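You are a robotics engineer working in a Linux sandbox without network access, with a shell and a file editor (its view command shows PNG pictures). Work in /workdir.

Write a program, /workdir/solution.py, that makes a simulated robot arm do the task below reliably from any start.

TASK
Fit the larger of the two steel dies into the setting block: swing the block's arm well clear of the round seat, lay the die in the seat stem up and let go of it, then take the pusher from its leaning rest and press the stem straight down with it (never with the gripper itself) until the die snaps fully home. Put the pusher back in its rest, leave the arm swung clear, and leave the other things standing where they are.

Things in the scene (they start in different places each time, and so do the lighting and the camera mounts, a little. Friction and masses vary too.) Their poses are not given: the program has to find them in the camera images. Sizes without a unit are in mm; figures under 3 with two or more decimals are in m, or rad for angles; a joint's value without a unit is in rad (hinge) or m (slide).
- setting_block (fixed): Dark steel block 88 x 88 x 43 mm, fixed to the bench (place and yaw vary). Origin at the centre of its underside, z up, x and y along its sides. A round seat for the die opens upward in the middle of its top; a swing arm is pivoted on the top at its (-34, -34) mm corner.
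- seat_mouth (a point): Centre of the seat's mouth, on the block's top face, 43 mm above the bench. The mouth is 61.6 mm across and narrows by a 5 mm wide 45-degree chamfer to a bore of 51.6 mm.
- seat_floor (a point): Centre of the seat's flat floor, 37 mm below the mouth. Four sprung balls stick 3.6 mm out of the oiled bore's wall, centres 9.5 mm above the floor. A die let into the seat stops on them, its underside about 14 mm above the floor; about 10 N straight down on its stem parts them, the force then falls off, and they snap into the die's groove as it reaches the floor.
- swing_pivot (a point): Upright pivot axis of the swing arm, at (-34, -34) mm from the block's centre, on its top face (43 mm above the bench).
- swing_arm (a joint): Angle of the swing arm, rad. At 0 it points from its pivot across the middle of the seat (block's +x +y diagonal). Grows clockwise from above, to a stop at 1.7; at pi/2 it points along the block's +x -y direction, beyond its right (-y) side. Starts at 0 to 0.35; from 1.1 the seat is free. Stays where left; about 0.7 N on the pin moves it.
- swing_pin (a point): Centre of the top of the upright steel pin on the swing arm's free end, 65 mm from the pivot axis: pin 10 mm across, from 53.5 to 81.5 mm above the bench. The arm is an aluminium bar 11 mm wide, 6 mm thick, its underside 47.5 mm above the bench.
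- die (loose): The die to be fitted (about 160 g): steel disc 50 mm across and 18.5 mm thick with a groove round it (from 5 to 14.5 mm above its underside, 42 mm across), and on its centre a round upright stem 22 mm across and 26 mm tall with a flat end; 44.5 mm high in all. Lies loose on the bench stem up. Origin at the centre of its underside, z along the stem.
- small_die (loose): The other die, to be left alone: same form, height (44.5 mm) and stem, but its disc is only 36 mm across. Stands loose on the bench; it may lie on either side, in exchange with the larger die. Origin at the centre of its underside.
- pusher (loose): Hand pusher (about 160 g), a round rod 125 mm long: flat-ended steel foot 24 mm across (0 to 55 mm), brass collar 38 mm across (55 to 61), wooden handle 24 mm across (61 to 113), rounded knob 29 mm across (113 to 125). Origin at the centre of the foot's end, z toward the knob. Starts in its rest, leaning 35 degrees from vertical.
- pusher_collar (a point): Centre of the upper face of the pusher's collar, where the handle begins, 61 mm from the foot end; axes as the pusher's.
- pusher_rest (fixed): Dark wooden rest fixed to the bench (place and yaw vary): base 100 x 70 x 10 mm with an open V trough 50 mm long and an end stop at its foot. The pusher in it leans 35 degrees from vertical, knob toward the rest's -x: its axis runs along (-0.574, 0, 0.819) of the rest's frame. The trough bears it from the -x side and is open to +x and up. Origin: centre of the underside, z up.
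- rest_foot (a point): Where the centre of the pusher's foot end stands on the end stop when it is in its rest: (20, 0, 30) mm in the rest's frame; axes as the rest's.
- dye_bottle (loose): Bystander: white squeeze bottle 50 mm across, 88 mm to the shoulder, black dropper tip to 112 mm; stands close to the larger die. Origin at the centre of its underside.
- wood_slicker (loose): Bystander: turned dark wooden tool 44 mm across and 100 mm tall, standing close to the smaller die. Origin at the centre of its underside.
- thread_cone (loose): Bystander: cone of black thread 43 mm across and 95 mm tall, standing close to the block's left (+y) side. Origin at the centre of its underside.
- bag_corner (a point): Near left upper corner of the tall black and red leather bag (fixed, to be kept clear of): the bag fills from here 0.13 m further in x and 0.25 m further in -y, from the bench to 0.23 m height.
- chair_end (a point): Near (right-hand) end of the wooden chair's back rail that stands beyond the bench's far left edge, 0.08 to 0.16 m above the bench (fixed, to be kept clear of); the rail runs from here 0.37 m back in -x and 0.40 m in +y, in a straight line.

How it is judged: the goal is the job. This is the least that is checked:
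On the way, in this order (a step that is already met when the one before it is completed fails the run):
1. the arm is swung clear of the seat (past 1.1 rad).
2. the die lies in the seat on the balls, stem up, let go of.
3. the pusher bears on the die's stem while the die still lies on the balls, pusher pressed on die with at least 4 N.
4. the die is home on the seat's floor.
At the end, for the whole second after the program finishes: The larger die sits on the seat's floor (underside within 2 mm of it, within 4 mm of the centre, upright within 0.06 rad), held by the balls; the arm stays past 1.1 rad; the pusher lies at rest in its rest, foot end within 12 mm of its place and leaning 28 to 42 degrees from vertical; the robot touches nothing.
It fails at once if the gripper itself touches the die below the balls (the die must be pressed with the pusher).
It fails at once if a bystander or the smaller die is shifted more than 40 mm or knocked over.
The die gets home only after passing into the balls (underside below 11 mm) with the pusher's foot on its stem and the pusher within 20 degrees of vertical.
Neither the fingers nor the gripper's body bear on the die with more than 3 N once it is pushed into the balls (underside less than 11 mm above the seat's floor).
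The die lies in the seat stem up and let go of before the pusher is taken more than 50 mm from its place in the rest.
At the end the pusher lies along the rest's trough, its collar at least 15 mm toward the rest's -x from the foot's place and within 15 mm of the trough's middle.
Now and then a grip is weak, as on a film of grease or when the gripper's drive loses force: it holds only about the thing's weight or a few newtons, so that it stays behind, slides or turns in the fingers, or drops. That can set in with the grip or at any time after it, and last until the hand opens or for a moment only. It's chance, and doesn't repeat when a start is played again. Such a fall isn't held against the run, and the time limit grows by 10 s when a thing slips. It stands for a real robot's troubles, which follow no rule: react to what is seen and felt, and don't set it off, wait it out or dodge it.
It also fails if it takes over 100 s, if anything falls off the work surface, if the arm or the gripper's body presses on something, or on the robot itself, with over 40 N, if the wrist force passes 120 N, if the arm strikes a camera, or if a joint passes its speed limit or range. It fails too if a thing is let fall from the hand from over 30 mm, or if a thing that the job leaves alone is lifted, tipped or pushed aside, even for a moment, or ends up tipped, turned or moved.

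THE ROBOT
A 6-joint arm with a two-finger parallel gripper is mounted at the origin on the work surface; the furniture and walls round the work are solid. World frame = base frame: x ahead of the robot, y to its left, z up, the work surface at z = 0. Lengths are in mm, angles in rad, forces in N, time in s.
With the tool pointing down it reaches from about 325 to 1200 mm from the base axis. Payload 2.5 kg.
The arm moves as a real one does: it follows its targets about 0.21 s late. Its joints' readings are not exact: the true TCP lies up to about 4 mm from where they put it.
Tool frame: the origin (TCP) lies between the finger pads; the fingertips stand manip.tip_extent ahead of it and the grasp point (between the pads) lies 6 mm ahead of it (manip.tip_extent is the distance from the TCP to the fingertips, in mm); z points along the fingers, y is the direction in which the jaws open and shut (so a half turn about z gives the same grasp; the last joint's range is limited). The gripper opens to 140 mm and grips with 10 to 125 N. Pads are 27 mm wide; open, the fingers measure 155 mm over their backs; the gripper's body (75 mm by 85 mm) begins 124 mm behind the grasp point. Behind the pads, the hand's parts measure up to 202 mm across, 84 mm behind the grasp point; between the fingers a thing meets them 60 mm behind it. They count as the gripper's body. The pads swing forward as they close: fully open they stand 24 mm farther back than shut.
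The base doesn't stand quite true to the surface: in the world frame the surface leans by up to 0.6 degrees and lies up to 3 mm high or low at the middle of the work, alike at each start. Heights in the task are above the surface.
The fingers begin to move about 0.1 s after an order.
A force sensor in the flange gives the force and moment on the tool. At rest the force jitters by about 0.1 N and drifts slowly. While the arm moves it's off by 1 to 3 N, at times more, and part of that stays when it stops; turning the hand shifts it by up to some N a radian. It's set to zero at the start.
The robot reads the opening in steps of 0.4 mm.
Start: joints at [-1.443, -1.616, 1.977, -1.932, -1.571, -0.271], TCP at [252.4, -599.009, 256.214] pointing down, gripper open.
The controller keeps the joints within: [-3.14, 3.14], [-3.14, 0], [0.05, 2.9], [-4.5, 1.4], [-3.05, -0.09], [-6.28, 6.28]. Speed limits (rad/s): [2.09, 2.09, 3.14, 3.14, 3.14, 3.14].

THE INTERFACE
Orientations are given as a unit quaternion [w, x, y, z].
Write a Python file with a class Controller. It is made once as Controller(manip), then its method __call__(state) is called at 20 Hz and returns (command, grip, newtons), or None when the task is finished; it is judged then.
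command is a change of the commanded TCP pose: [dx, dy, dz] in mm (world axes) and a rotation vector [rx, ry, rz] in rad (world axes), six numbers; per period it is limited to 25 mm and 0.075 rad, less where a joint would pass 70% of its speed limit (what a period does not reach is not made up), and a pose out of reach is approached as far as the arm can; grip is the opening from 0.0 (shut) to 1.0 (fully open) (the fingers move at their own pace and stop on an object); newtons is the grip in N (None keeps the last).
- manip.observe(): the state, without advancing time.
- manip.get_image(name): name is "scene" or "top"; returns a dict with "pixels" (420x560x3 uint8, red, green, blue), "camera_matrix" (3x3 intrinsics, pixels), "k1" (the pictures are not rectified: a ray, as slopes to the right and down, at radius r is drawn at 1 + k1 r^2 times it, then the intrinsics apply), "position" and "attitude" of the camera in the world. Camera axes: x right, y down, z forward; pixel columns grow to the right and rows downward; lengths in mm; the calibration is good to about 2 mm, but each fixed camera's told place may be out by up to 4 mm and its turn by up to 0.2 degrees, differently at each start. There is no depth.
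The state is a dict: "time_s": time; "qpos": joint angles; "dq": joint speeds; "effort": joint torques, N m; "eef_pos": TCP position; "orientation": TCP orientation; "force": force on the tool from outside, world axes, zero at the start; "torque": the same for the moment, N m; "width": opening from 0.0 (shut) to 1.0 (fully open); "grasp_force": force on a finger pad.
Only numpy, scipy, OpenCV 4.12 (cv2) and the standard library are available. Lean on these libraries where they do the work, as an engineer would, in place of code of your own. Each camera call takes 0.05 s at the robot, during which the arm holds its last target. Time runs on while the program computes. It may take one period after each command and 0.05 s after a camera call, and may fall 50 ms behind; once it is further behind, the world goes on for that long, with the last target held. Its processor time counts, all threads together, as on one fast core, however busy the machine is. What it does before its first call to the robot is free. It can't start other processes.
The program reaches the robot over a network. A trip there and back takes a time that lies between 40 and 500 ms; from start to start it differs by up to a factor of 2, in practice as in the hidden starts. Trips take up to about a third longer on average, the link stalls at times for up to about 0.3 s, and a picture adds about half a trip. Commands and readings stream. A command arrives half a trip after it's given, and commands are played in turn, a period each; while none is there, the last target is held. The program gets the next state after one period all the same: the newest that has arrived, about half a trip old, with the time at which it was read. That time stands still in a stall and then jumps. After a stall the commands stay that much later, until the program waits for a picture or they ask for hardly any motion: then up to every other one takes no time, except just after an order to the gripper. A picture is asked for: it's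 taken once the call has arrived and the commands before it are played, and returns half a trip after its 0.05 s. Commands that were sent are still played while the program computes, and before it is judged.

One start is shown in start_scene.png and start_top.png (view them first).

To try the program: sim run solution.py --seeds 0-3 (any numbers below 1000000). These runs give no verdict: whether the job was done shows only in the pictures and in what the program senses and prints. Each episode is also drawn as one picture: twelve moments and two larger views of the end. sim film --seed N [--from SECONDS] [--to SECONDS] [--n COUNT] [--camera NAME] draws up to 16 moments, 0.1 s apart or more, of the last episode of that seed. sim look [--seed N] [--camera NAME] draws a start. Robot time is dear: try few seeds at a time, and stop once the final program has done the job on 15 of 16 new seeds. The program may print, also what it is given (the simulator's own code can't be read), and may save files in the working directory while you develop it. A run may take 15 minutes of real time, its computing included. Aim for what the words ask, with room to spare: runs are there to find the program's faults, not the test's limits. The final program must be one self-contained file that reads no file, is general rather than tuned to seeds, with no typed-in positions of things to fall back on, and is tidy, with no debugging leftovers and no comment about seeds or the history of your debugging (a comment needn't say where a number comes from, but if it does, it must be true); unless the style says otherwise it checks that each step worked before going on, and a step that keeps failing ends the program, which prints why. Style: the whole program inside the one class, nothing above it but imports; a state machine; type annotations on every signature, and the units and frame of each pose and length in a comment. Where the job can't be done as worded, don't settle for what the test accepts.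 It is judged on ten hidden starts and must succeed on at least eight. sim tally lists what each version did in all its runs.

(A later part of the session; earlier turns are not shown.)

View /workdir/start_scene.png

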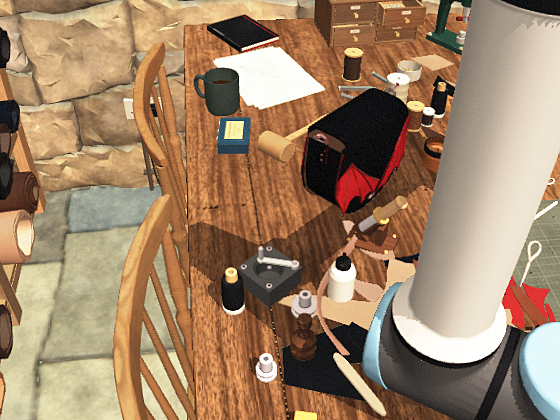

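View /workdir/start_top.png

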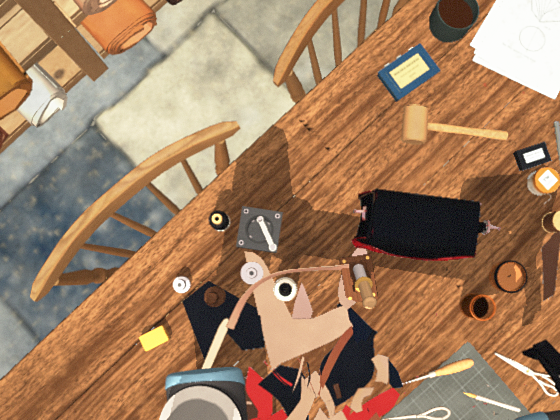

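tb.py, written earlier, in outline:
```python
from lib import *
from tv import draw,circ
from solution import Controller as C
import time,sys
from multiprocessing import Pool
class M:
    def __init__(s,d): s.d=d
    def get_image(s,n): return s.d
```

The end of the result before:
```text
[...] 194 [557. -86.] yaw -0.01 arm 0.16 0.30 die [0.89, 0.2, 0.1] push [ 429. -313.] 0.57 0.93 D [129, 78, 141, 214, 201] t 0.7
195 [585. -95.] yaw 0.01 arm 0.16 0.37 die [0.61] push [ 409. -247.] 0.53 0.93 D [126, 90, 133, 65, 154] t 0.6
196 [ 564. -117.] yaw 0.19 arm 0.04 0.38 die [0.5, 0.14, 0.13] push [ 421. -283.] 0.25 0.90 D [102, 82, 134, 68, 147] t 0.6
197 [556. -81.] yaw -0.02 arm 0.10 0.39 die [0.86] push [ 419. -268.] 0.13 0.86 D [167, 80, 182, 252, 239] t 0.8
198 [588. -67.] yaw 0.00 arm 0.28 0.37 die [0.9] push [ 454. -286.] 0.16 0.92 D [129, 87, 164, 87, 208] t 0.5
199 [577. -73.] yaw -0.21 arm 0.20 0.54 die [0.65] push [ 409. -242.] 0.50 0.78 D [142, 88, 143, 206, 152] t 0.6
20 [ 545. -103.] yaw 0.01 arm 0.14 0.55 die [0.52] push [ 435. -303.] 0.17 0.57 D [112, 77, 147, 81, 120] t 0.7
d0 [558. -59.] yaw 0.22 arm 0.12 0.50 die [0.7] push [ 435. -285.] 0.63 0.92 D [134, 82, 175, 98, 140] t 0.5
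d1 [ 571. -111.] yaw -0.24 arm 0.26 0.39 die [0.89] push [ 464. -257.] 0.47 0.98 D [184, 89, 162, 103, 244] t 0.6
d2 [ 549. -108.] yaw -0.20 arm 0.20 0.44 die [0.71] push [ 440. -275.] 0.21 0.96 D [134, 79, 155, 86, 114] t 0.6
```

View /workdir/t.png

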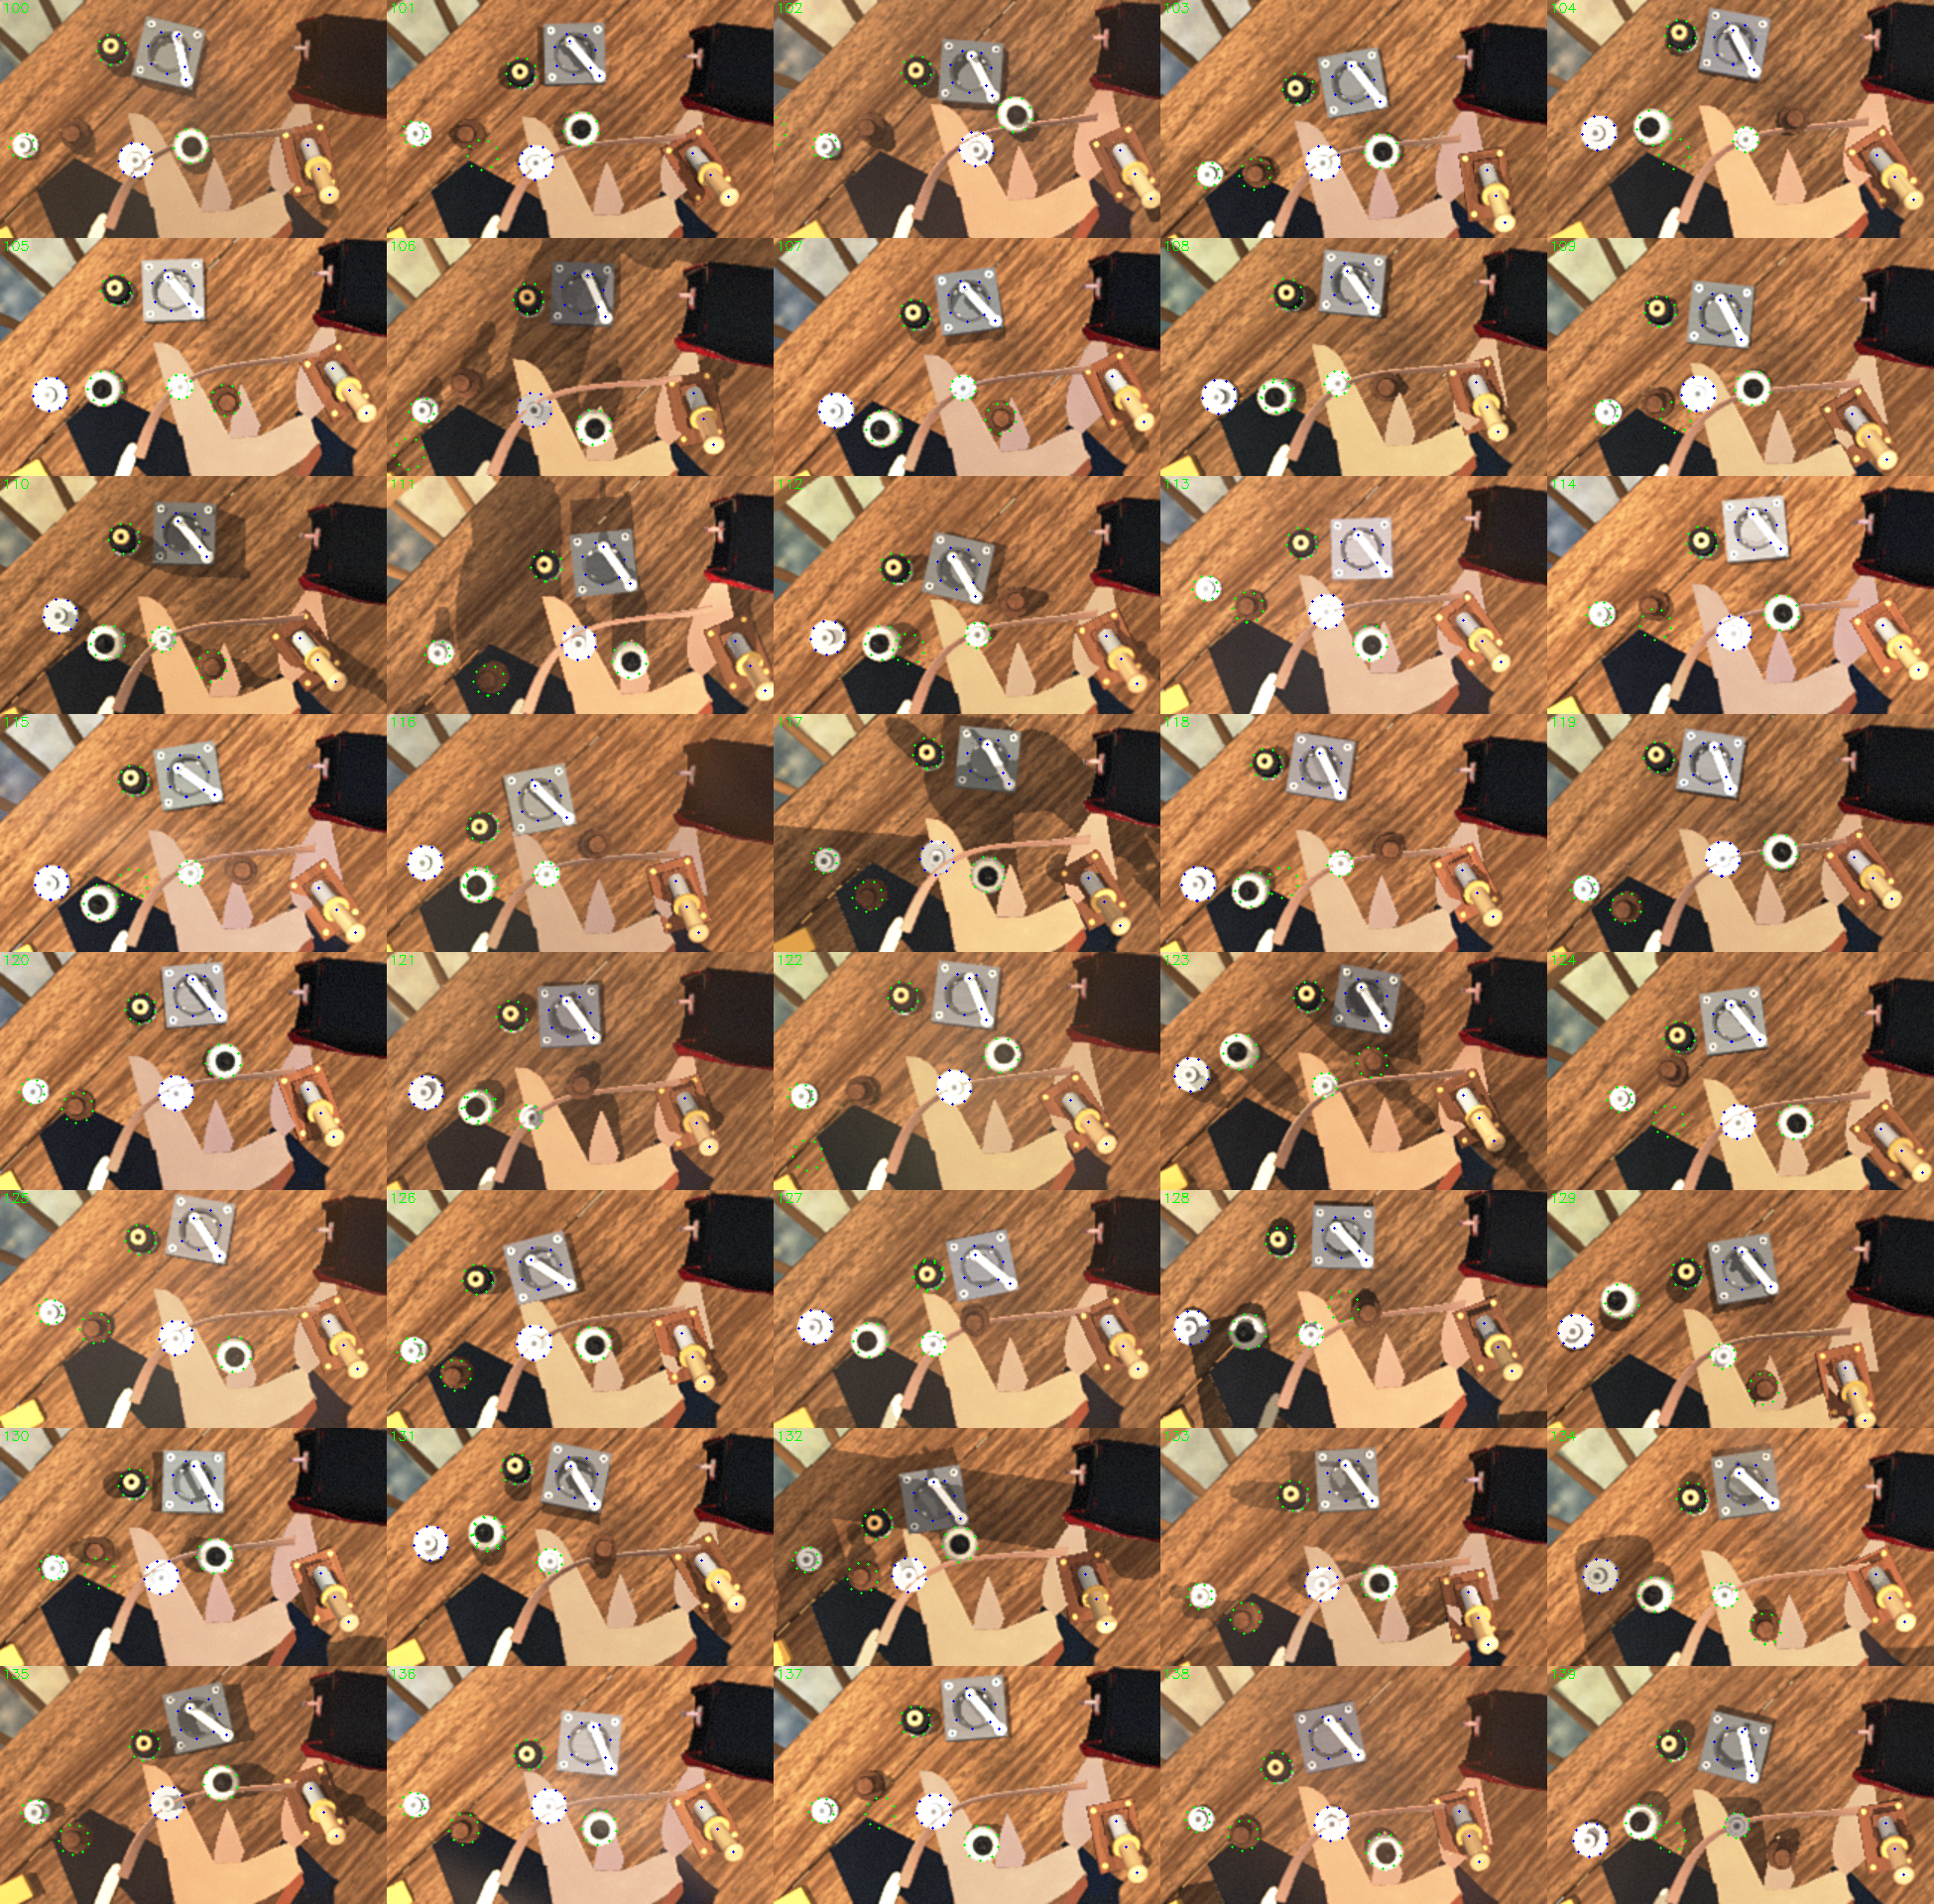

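```bash
cd /workdir; cat > ts.py <<'E'
from tb import *
def one(a):
    n,im=a; c=C(M(im)); top=c._photo('top'); c.mouth,yaw=c._find_block(top); sd=c._find_disc(top,18,18.5); die=c._find_disc(top,25,18.5)
    return n,sd,die,c.mouth
import os
if not os.path.exists('sd.pkl'): pickle.dump(Pool(4).map(one,S),open('sd.pkl','wb'))
P=pickle.load(open('sd.pkl','rb')); T=[]
for (n,im),(_,sd,die,mouth) in zip(S,P):
    c=C(M(im)); top=c._photo('top'); spokes=c._heading(np.arange(20)*np.pi/10); UP=c.UP
    def slicker(places):
        body=places+25*UP; head=places+98*UP
        def step(centre,a,b): return np.linalg.norm(c._sample(top,'colour',centre+a*spokes)-c._sample(top,'colour',centre+b*spokes),axis=-1)
        red=np.minimum(c._sample(top,'rosewood',head+7*spokes),c._sample(top,'rosewood',body+17*spokes))
        return np.quantile(step(body,18,26),.3,axis=-1)**.5*np.quantile(step(head,8,14),.4,axis=-1)**.25*np.clip((np.quantile(red,.2,axis=-1)-.2)/.12,0,1)
    p=c._find_beside(sd,105,slicker); u=proj(im,sd+[0,-60,0]).astype(int); off=u-[45,40]; k=1.9
    o=cv2.resize(np.pad(im['pixels'],((0,50),(0,0),(0,0)))[off[1]:off[1]+80,off[0]:off[0]+90,::-1],None,fx=k,fy=k,interpolation=cv2.INTER_CUBIC)
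    draw(o,im,circ(p+30*UP,24,n=10),k,off); cv2.putText(o,'%s %.2f %d'%(n,c.dbg,np.linalg.norm((p-die)[:2])),(2,12),0,.42,(0,255,255)); T.append(o)
T+=[T[0]*0]*10
cv2.imwrite('t.png',np.vstack([np.hstack(T[i:i+11]) for i in range(0,110,11)]))
E
OMP_NUM_THREADS=1 python3 ts.py
```

View /workdir/t.png

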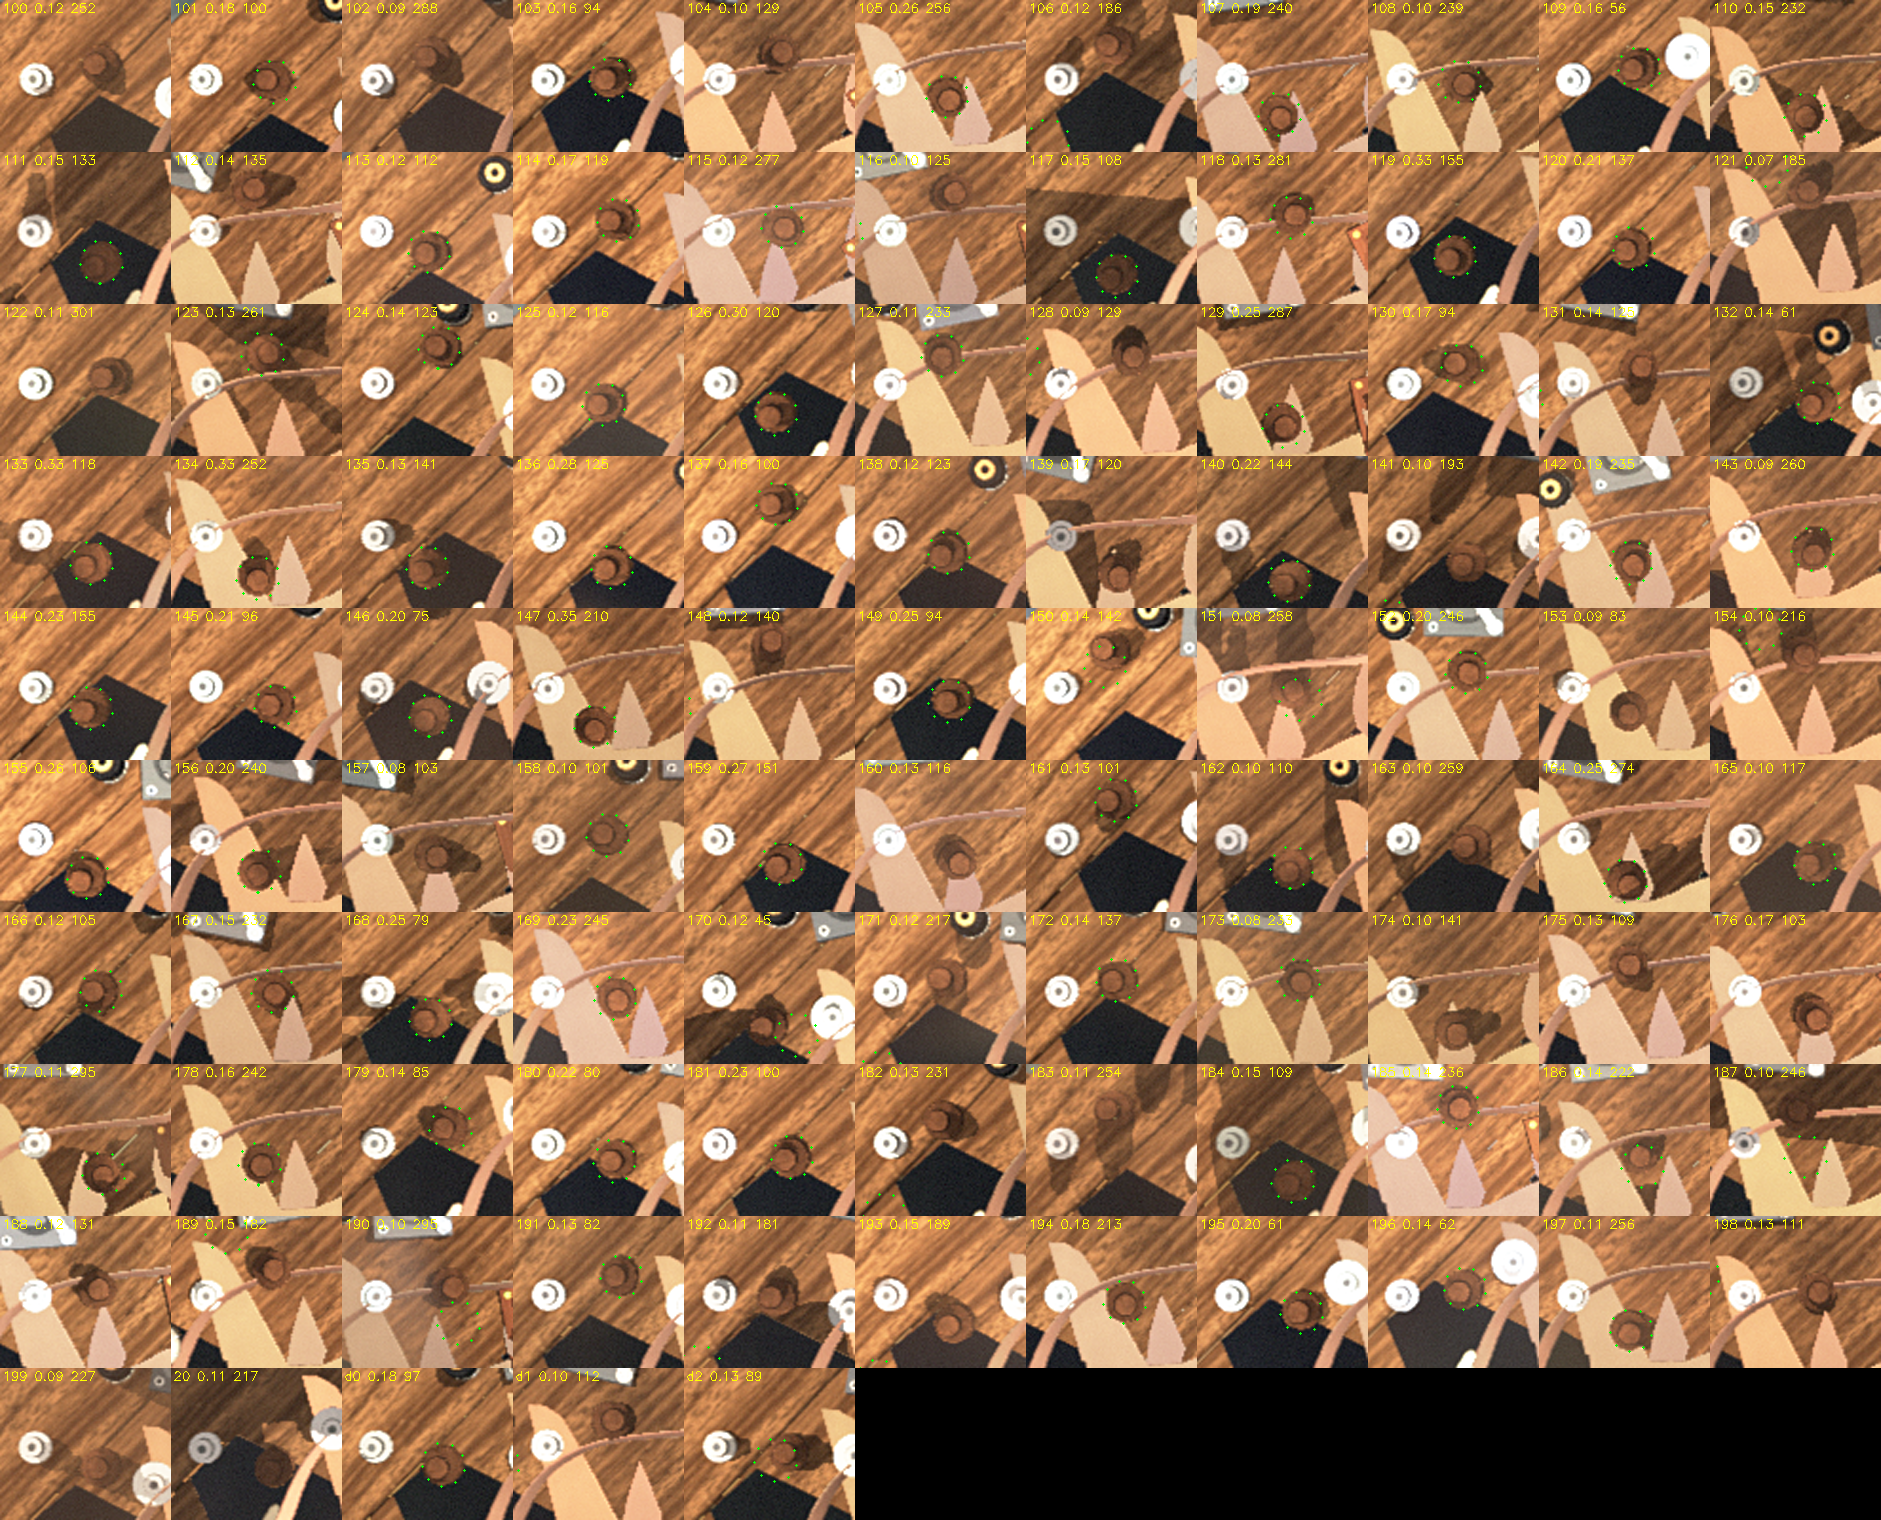

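```bash
cd /workdir; cat > tc.py <<'E'
from tb import *
def arm(c,top):
    a,_=c._find_arm(top,c.mouth,c.block_yaw)
    def sc(p):
        bar=c._on_arm(c.mouth,c.block_yaw,p[0],np.linspace(20,60,16)[:,None]); side=c._heading(c.block_yaw-np.pi/4-p[0])
        return sum(np.tanh(2*(c._sample(top,'pale',bar+k*4*side)-c._sample(top,'pale',bar+k*7*side))).mean() for k in(-1,1))
    return a,c._climb(sc,np.array([a]),[.02])[0][0]
sp=C._heading(np.arange(36)*np.pi/18)
def seat(c,top): return np.array([np.median(c._sample(top,'white',np.r_[c.mouth[:2],z]+r*sp)) for r,z in((19,35),(28.5,41),(37,43))])
for n in sorted(glob.glob('logs/*')):
    L,I=rd(n); T=[i for i in I if i[0]=='top']
    if len(T)<3 or n<'logs/1799217657' or '2377' in n or '1456' in n: continue
    k=T[2][3]; c=C(M(T[1][2])); c.mouth=k['mouth']; c.block_yaw=k['block_yaw']; top=c._photo('top'); a,a2=arm(c,top)
    way=c._heading(c.block_yaw-np.pi/2); sw=[l for l in L if l['tag']=='swing arm' and l['eef_pos'][2]<92]
    reach=max(l['eef_pos']@way for l in sw); cm=max(l['cmd']@way for l in sw)
    pin=c._on_arm(c.mouth,c.block_yaw,a2,65.)
    o=[seat(c,top)]
    for t in (T[2],T[-1]): c.manip=M(t[2]); o.append(seat(c,c._photo('top')))
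    print(n[-8:-4],'%.2f %.3f err %.1f lag %.1f x %.1f gf %.1f'%(a,a2,reach+18.5-pin@way-k['offset']@way,cm-reach,k['offset']@c._heading(c.block_yaw),np.median([l['grasp_force'] for l in sw[-30:]])),*o)
def one(a):
    c=C(M(a[1])); top=c._photo('top'); c.mouth,y=c._find_block(top); return R.from_euler('z',-y).apply(c._find_bystanders(top)[0][0]-c.mouth)[:2]
Q=np.array(Pool(4).map(one,S)); print(Q.min(0),Q.max(0),np.sort(Q[:,1])[:8])
E
OMP_NUM_THREADS=1 python3 tc.py
```

```text
1454 1.46 1.476 err -0.2 lag 1.4 x 3.8 gf 0.4 [0.54 0.4  0.54] [0.99 0.38 0.52] [1.   0.46 0.63]
1455 1.56 1.550 err 0.4 lag 1.6 x 0.0 gf 0.4 [0.58 0.41 0.58] [0.6  0.42 0.6 ] [1.   0.43 0.6 ]
1457 1.44 1.430 err 0.2 lag 1.3 x -3.8 gf 0.4 [0.4  0.39 0.52] [0.97 0.4  0.53] [0.91 0.42 0.54]
1494 1.50 1.515 err -0.3 lag 1.3 x -2.9 gf 0.3 [0.6  0.43 0.61] [0.99 0.41 0.57] [1.   0.5  0.69]
1504 1.46 1.458 err 0.1 lag 1.4 x -2.7 gf 0.4 [0.58 0.39 0.58] [0.98 0.37 0.54] [1.   0.46 0.67]
1512 1.50 1.500 err -0.2 lag 1.4 x -0.1 gf 0.3 [0.53 0.38 0.55] [0.99 0.37 0.52] [1.   0.47 0.66]
1521 1.46 1.471 err -0.2 lag 1.3 x -7.1 gf 0.4 [0.54 0.41 0.57] [0.99 0.37 0.53] [1.   0.45 0.64]
1737 1.52 1.515 err 0.9 lag 1.3 x -1.9 gf 0.3 [0.6  0.43 0.61] [0.67 0.48 0.68] [0.67 0.48 0.68]
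1756 1.48 1.463 err 0.6 lag 1.5 x 0.3 gf 0.4 [0.51 0.37 0.52] [0.99 0.37 0.51] [1.   0.46 0.62]
1781 1.46 1.453 err 1.1 lag 1.4 x -3.1 gf 0.4 [0.58 0.39 0.58] [0.68 0.45 0.67] [1.   0.45 0.67]
1806 1.50 1.500 err -0.3 lag 1.3 x -0.1 gf 0.4 [0.54 0.38 0.55] [0.99 0.36 0.52] [1.   0.46 0.66]
1966 1.46 1.468 err -0.4 lag 1.3 x -6.7 gf 0.4 [0.54 0.41 0.57] [0.99 0.37 0.53] [1.   0.44 0.62]
1986 1.44 1.431 err 0.6 lag 1.4 x -0.4 gf 0.4 [0.56 0.43 0.56] [0.59 0.46 0.59] [0.71 0.43 0.59]
2007 1.52 1.514 err 0.6 lag 1.5 x 5.4 gf 0.4 [0.32 0.4  0.5 ] [0.98 0.4  0.52] [0.76 0.42 0.52]
2106 1.46 1.468 err -0.6 lag 1.3 x -7.7 gf 0.4 [0.55 0.41 0.57] [0.99 0.37 0.53] [1.   0.46 0.64]
2127 1.44 1.431 err 0.7 lag 1.4 x -0.3 gf 0.4 [0.56 0.43 0.55] [0.97 0.4  0.52] [0.99 0.45 0.59]
2233 1.52 1.514 err 0.4 lag 1.6 x 5.9 gf 0.4 [0.32 0.4  0.5 ] [0.98 0.39 0.52] [0.77 0.42 0.52]
2254 1.50 1.500 err -0.8 lag 1.3 x -0.0 gf 0.4 [0.54 0.38 0.55] [0.99 0.36 0.52] [1.   0.46 0.66]
2280 1.42 1.422 err -0.4 lag 1.4 x -0.3 gf 0.4 [0.6  0.39 0.6 ] [1.   0.37 0.56] [1.   0.45 0.66]
2281 1.46 1.456 err 0.7 lag 1.4 x -2.4 gf 0.4 [0.59 0.43 0.6 ] [0.99 0.44 0.6 ] [1.   0.48 0.66]
2285 1.40 1.388 err -0.7 lag 1.4 x -0.2 gf 0.3 [0.46 0.36 0.46] [0.95 0.35 0.45] [0.99 0.4  0.5 ]
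2286 1.44 1.431 err 0.1 lag 1.4 x 2.3 gf 0.4 [0.59 0.42 0.6 ] [0.99 0.41 0.57] [1.   0.53 0.72]
2442 1.40 1.388 err -0.5 lag 1.4 x -1.0 gf 0.3 [0.45 0.36 0.46] [0.94 0.36 0.45] [0.99 0.4  0.5 ]
2443 1.44 1.431 err -0.6 lag 1.4 x 1.3 gf 0.3 [0.59 0.42 0.6 ] [0.99 0.42 0.57] [1.   0.53 0.72]
2445 1.54 1.545 err 0.4 lag 1.3 x 0.1 gf 0.4 [0.53 0.4  0.54] [0.99 0.36 0.51] [1.   0.45 0.63]
2447 1.44 1.451 err 0.1 lag 1.4 x 2.0 gf 0.4 [0.54 0.4  0.54] [0.99 0.38 0.5 ] [1.   0.41 0.56]
2477 1.38 1.386 err -0.2 lag 1.3 x -0.4 gf 0.3 [0.55 0.41 0.54] [0.98 0.4  0.54] [1.   0.44 0.58]
2480 1.38 1.365 err 0.4 lag 1.4 x -1.4 gf 0.4 [0.54 0.4  0.53] [0.58 0.43 0.58] [1.   0.43 0.58]
Traceback (most recent call last):
  File "/workdir/tc.py", line 13, in <module>
    k=T[2][3]; c=C(M(T[1][2])); c.mouth=k['mouth']; c.block_yaw=k['block_yaw']; top=c._photo('top'); a,a2=arm(c,top)
                                                                                                          ~~~^^^^^^^
  File "/workdir/tc.py", line 3, in arm
    a,_=c._find_arm(top,c.mouth,c.block_yaw)
        ~~~~~~~~~~~^^^^^^^^^^^^^^^^^^^^^^^^^
  File "/workdir/solution.py", line 826, in _find_arm
    bar = self._on_arm(mouth, yaw, angles[:, None], np.linspace(14, 62, 16)[:, None])
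  File "/workdir/solution.py", line 819, in _on_arm
    pivot = mouth - np.hypot(34, 34) * self._heading(yaw + np.pi / 4)
            ~~~~~~^~~~~~~~~~~~~~~~~~~~~~~~~~~~~~~~~~~~~~~~~~~~~~~~~~~
TypeError: unsupported operand type(s) for -: 'NoneType' and 'float'
```

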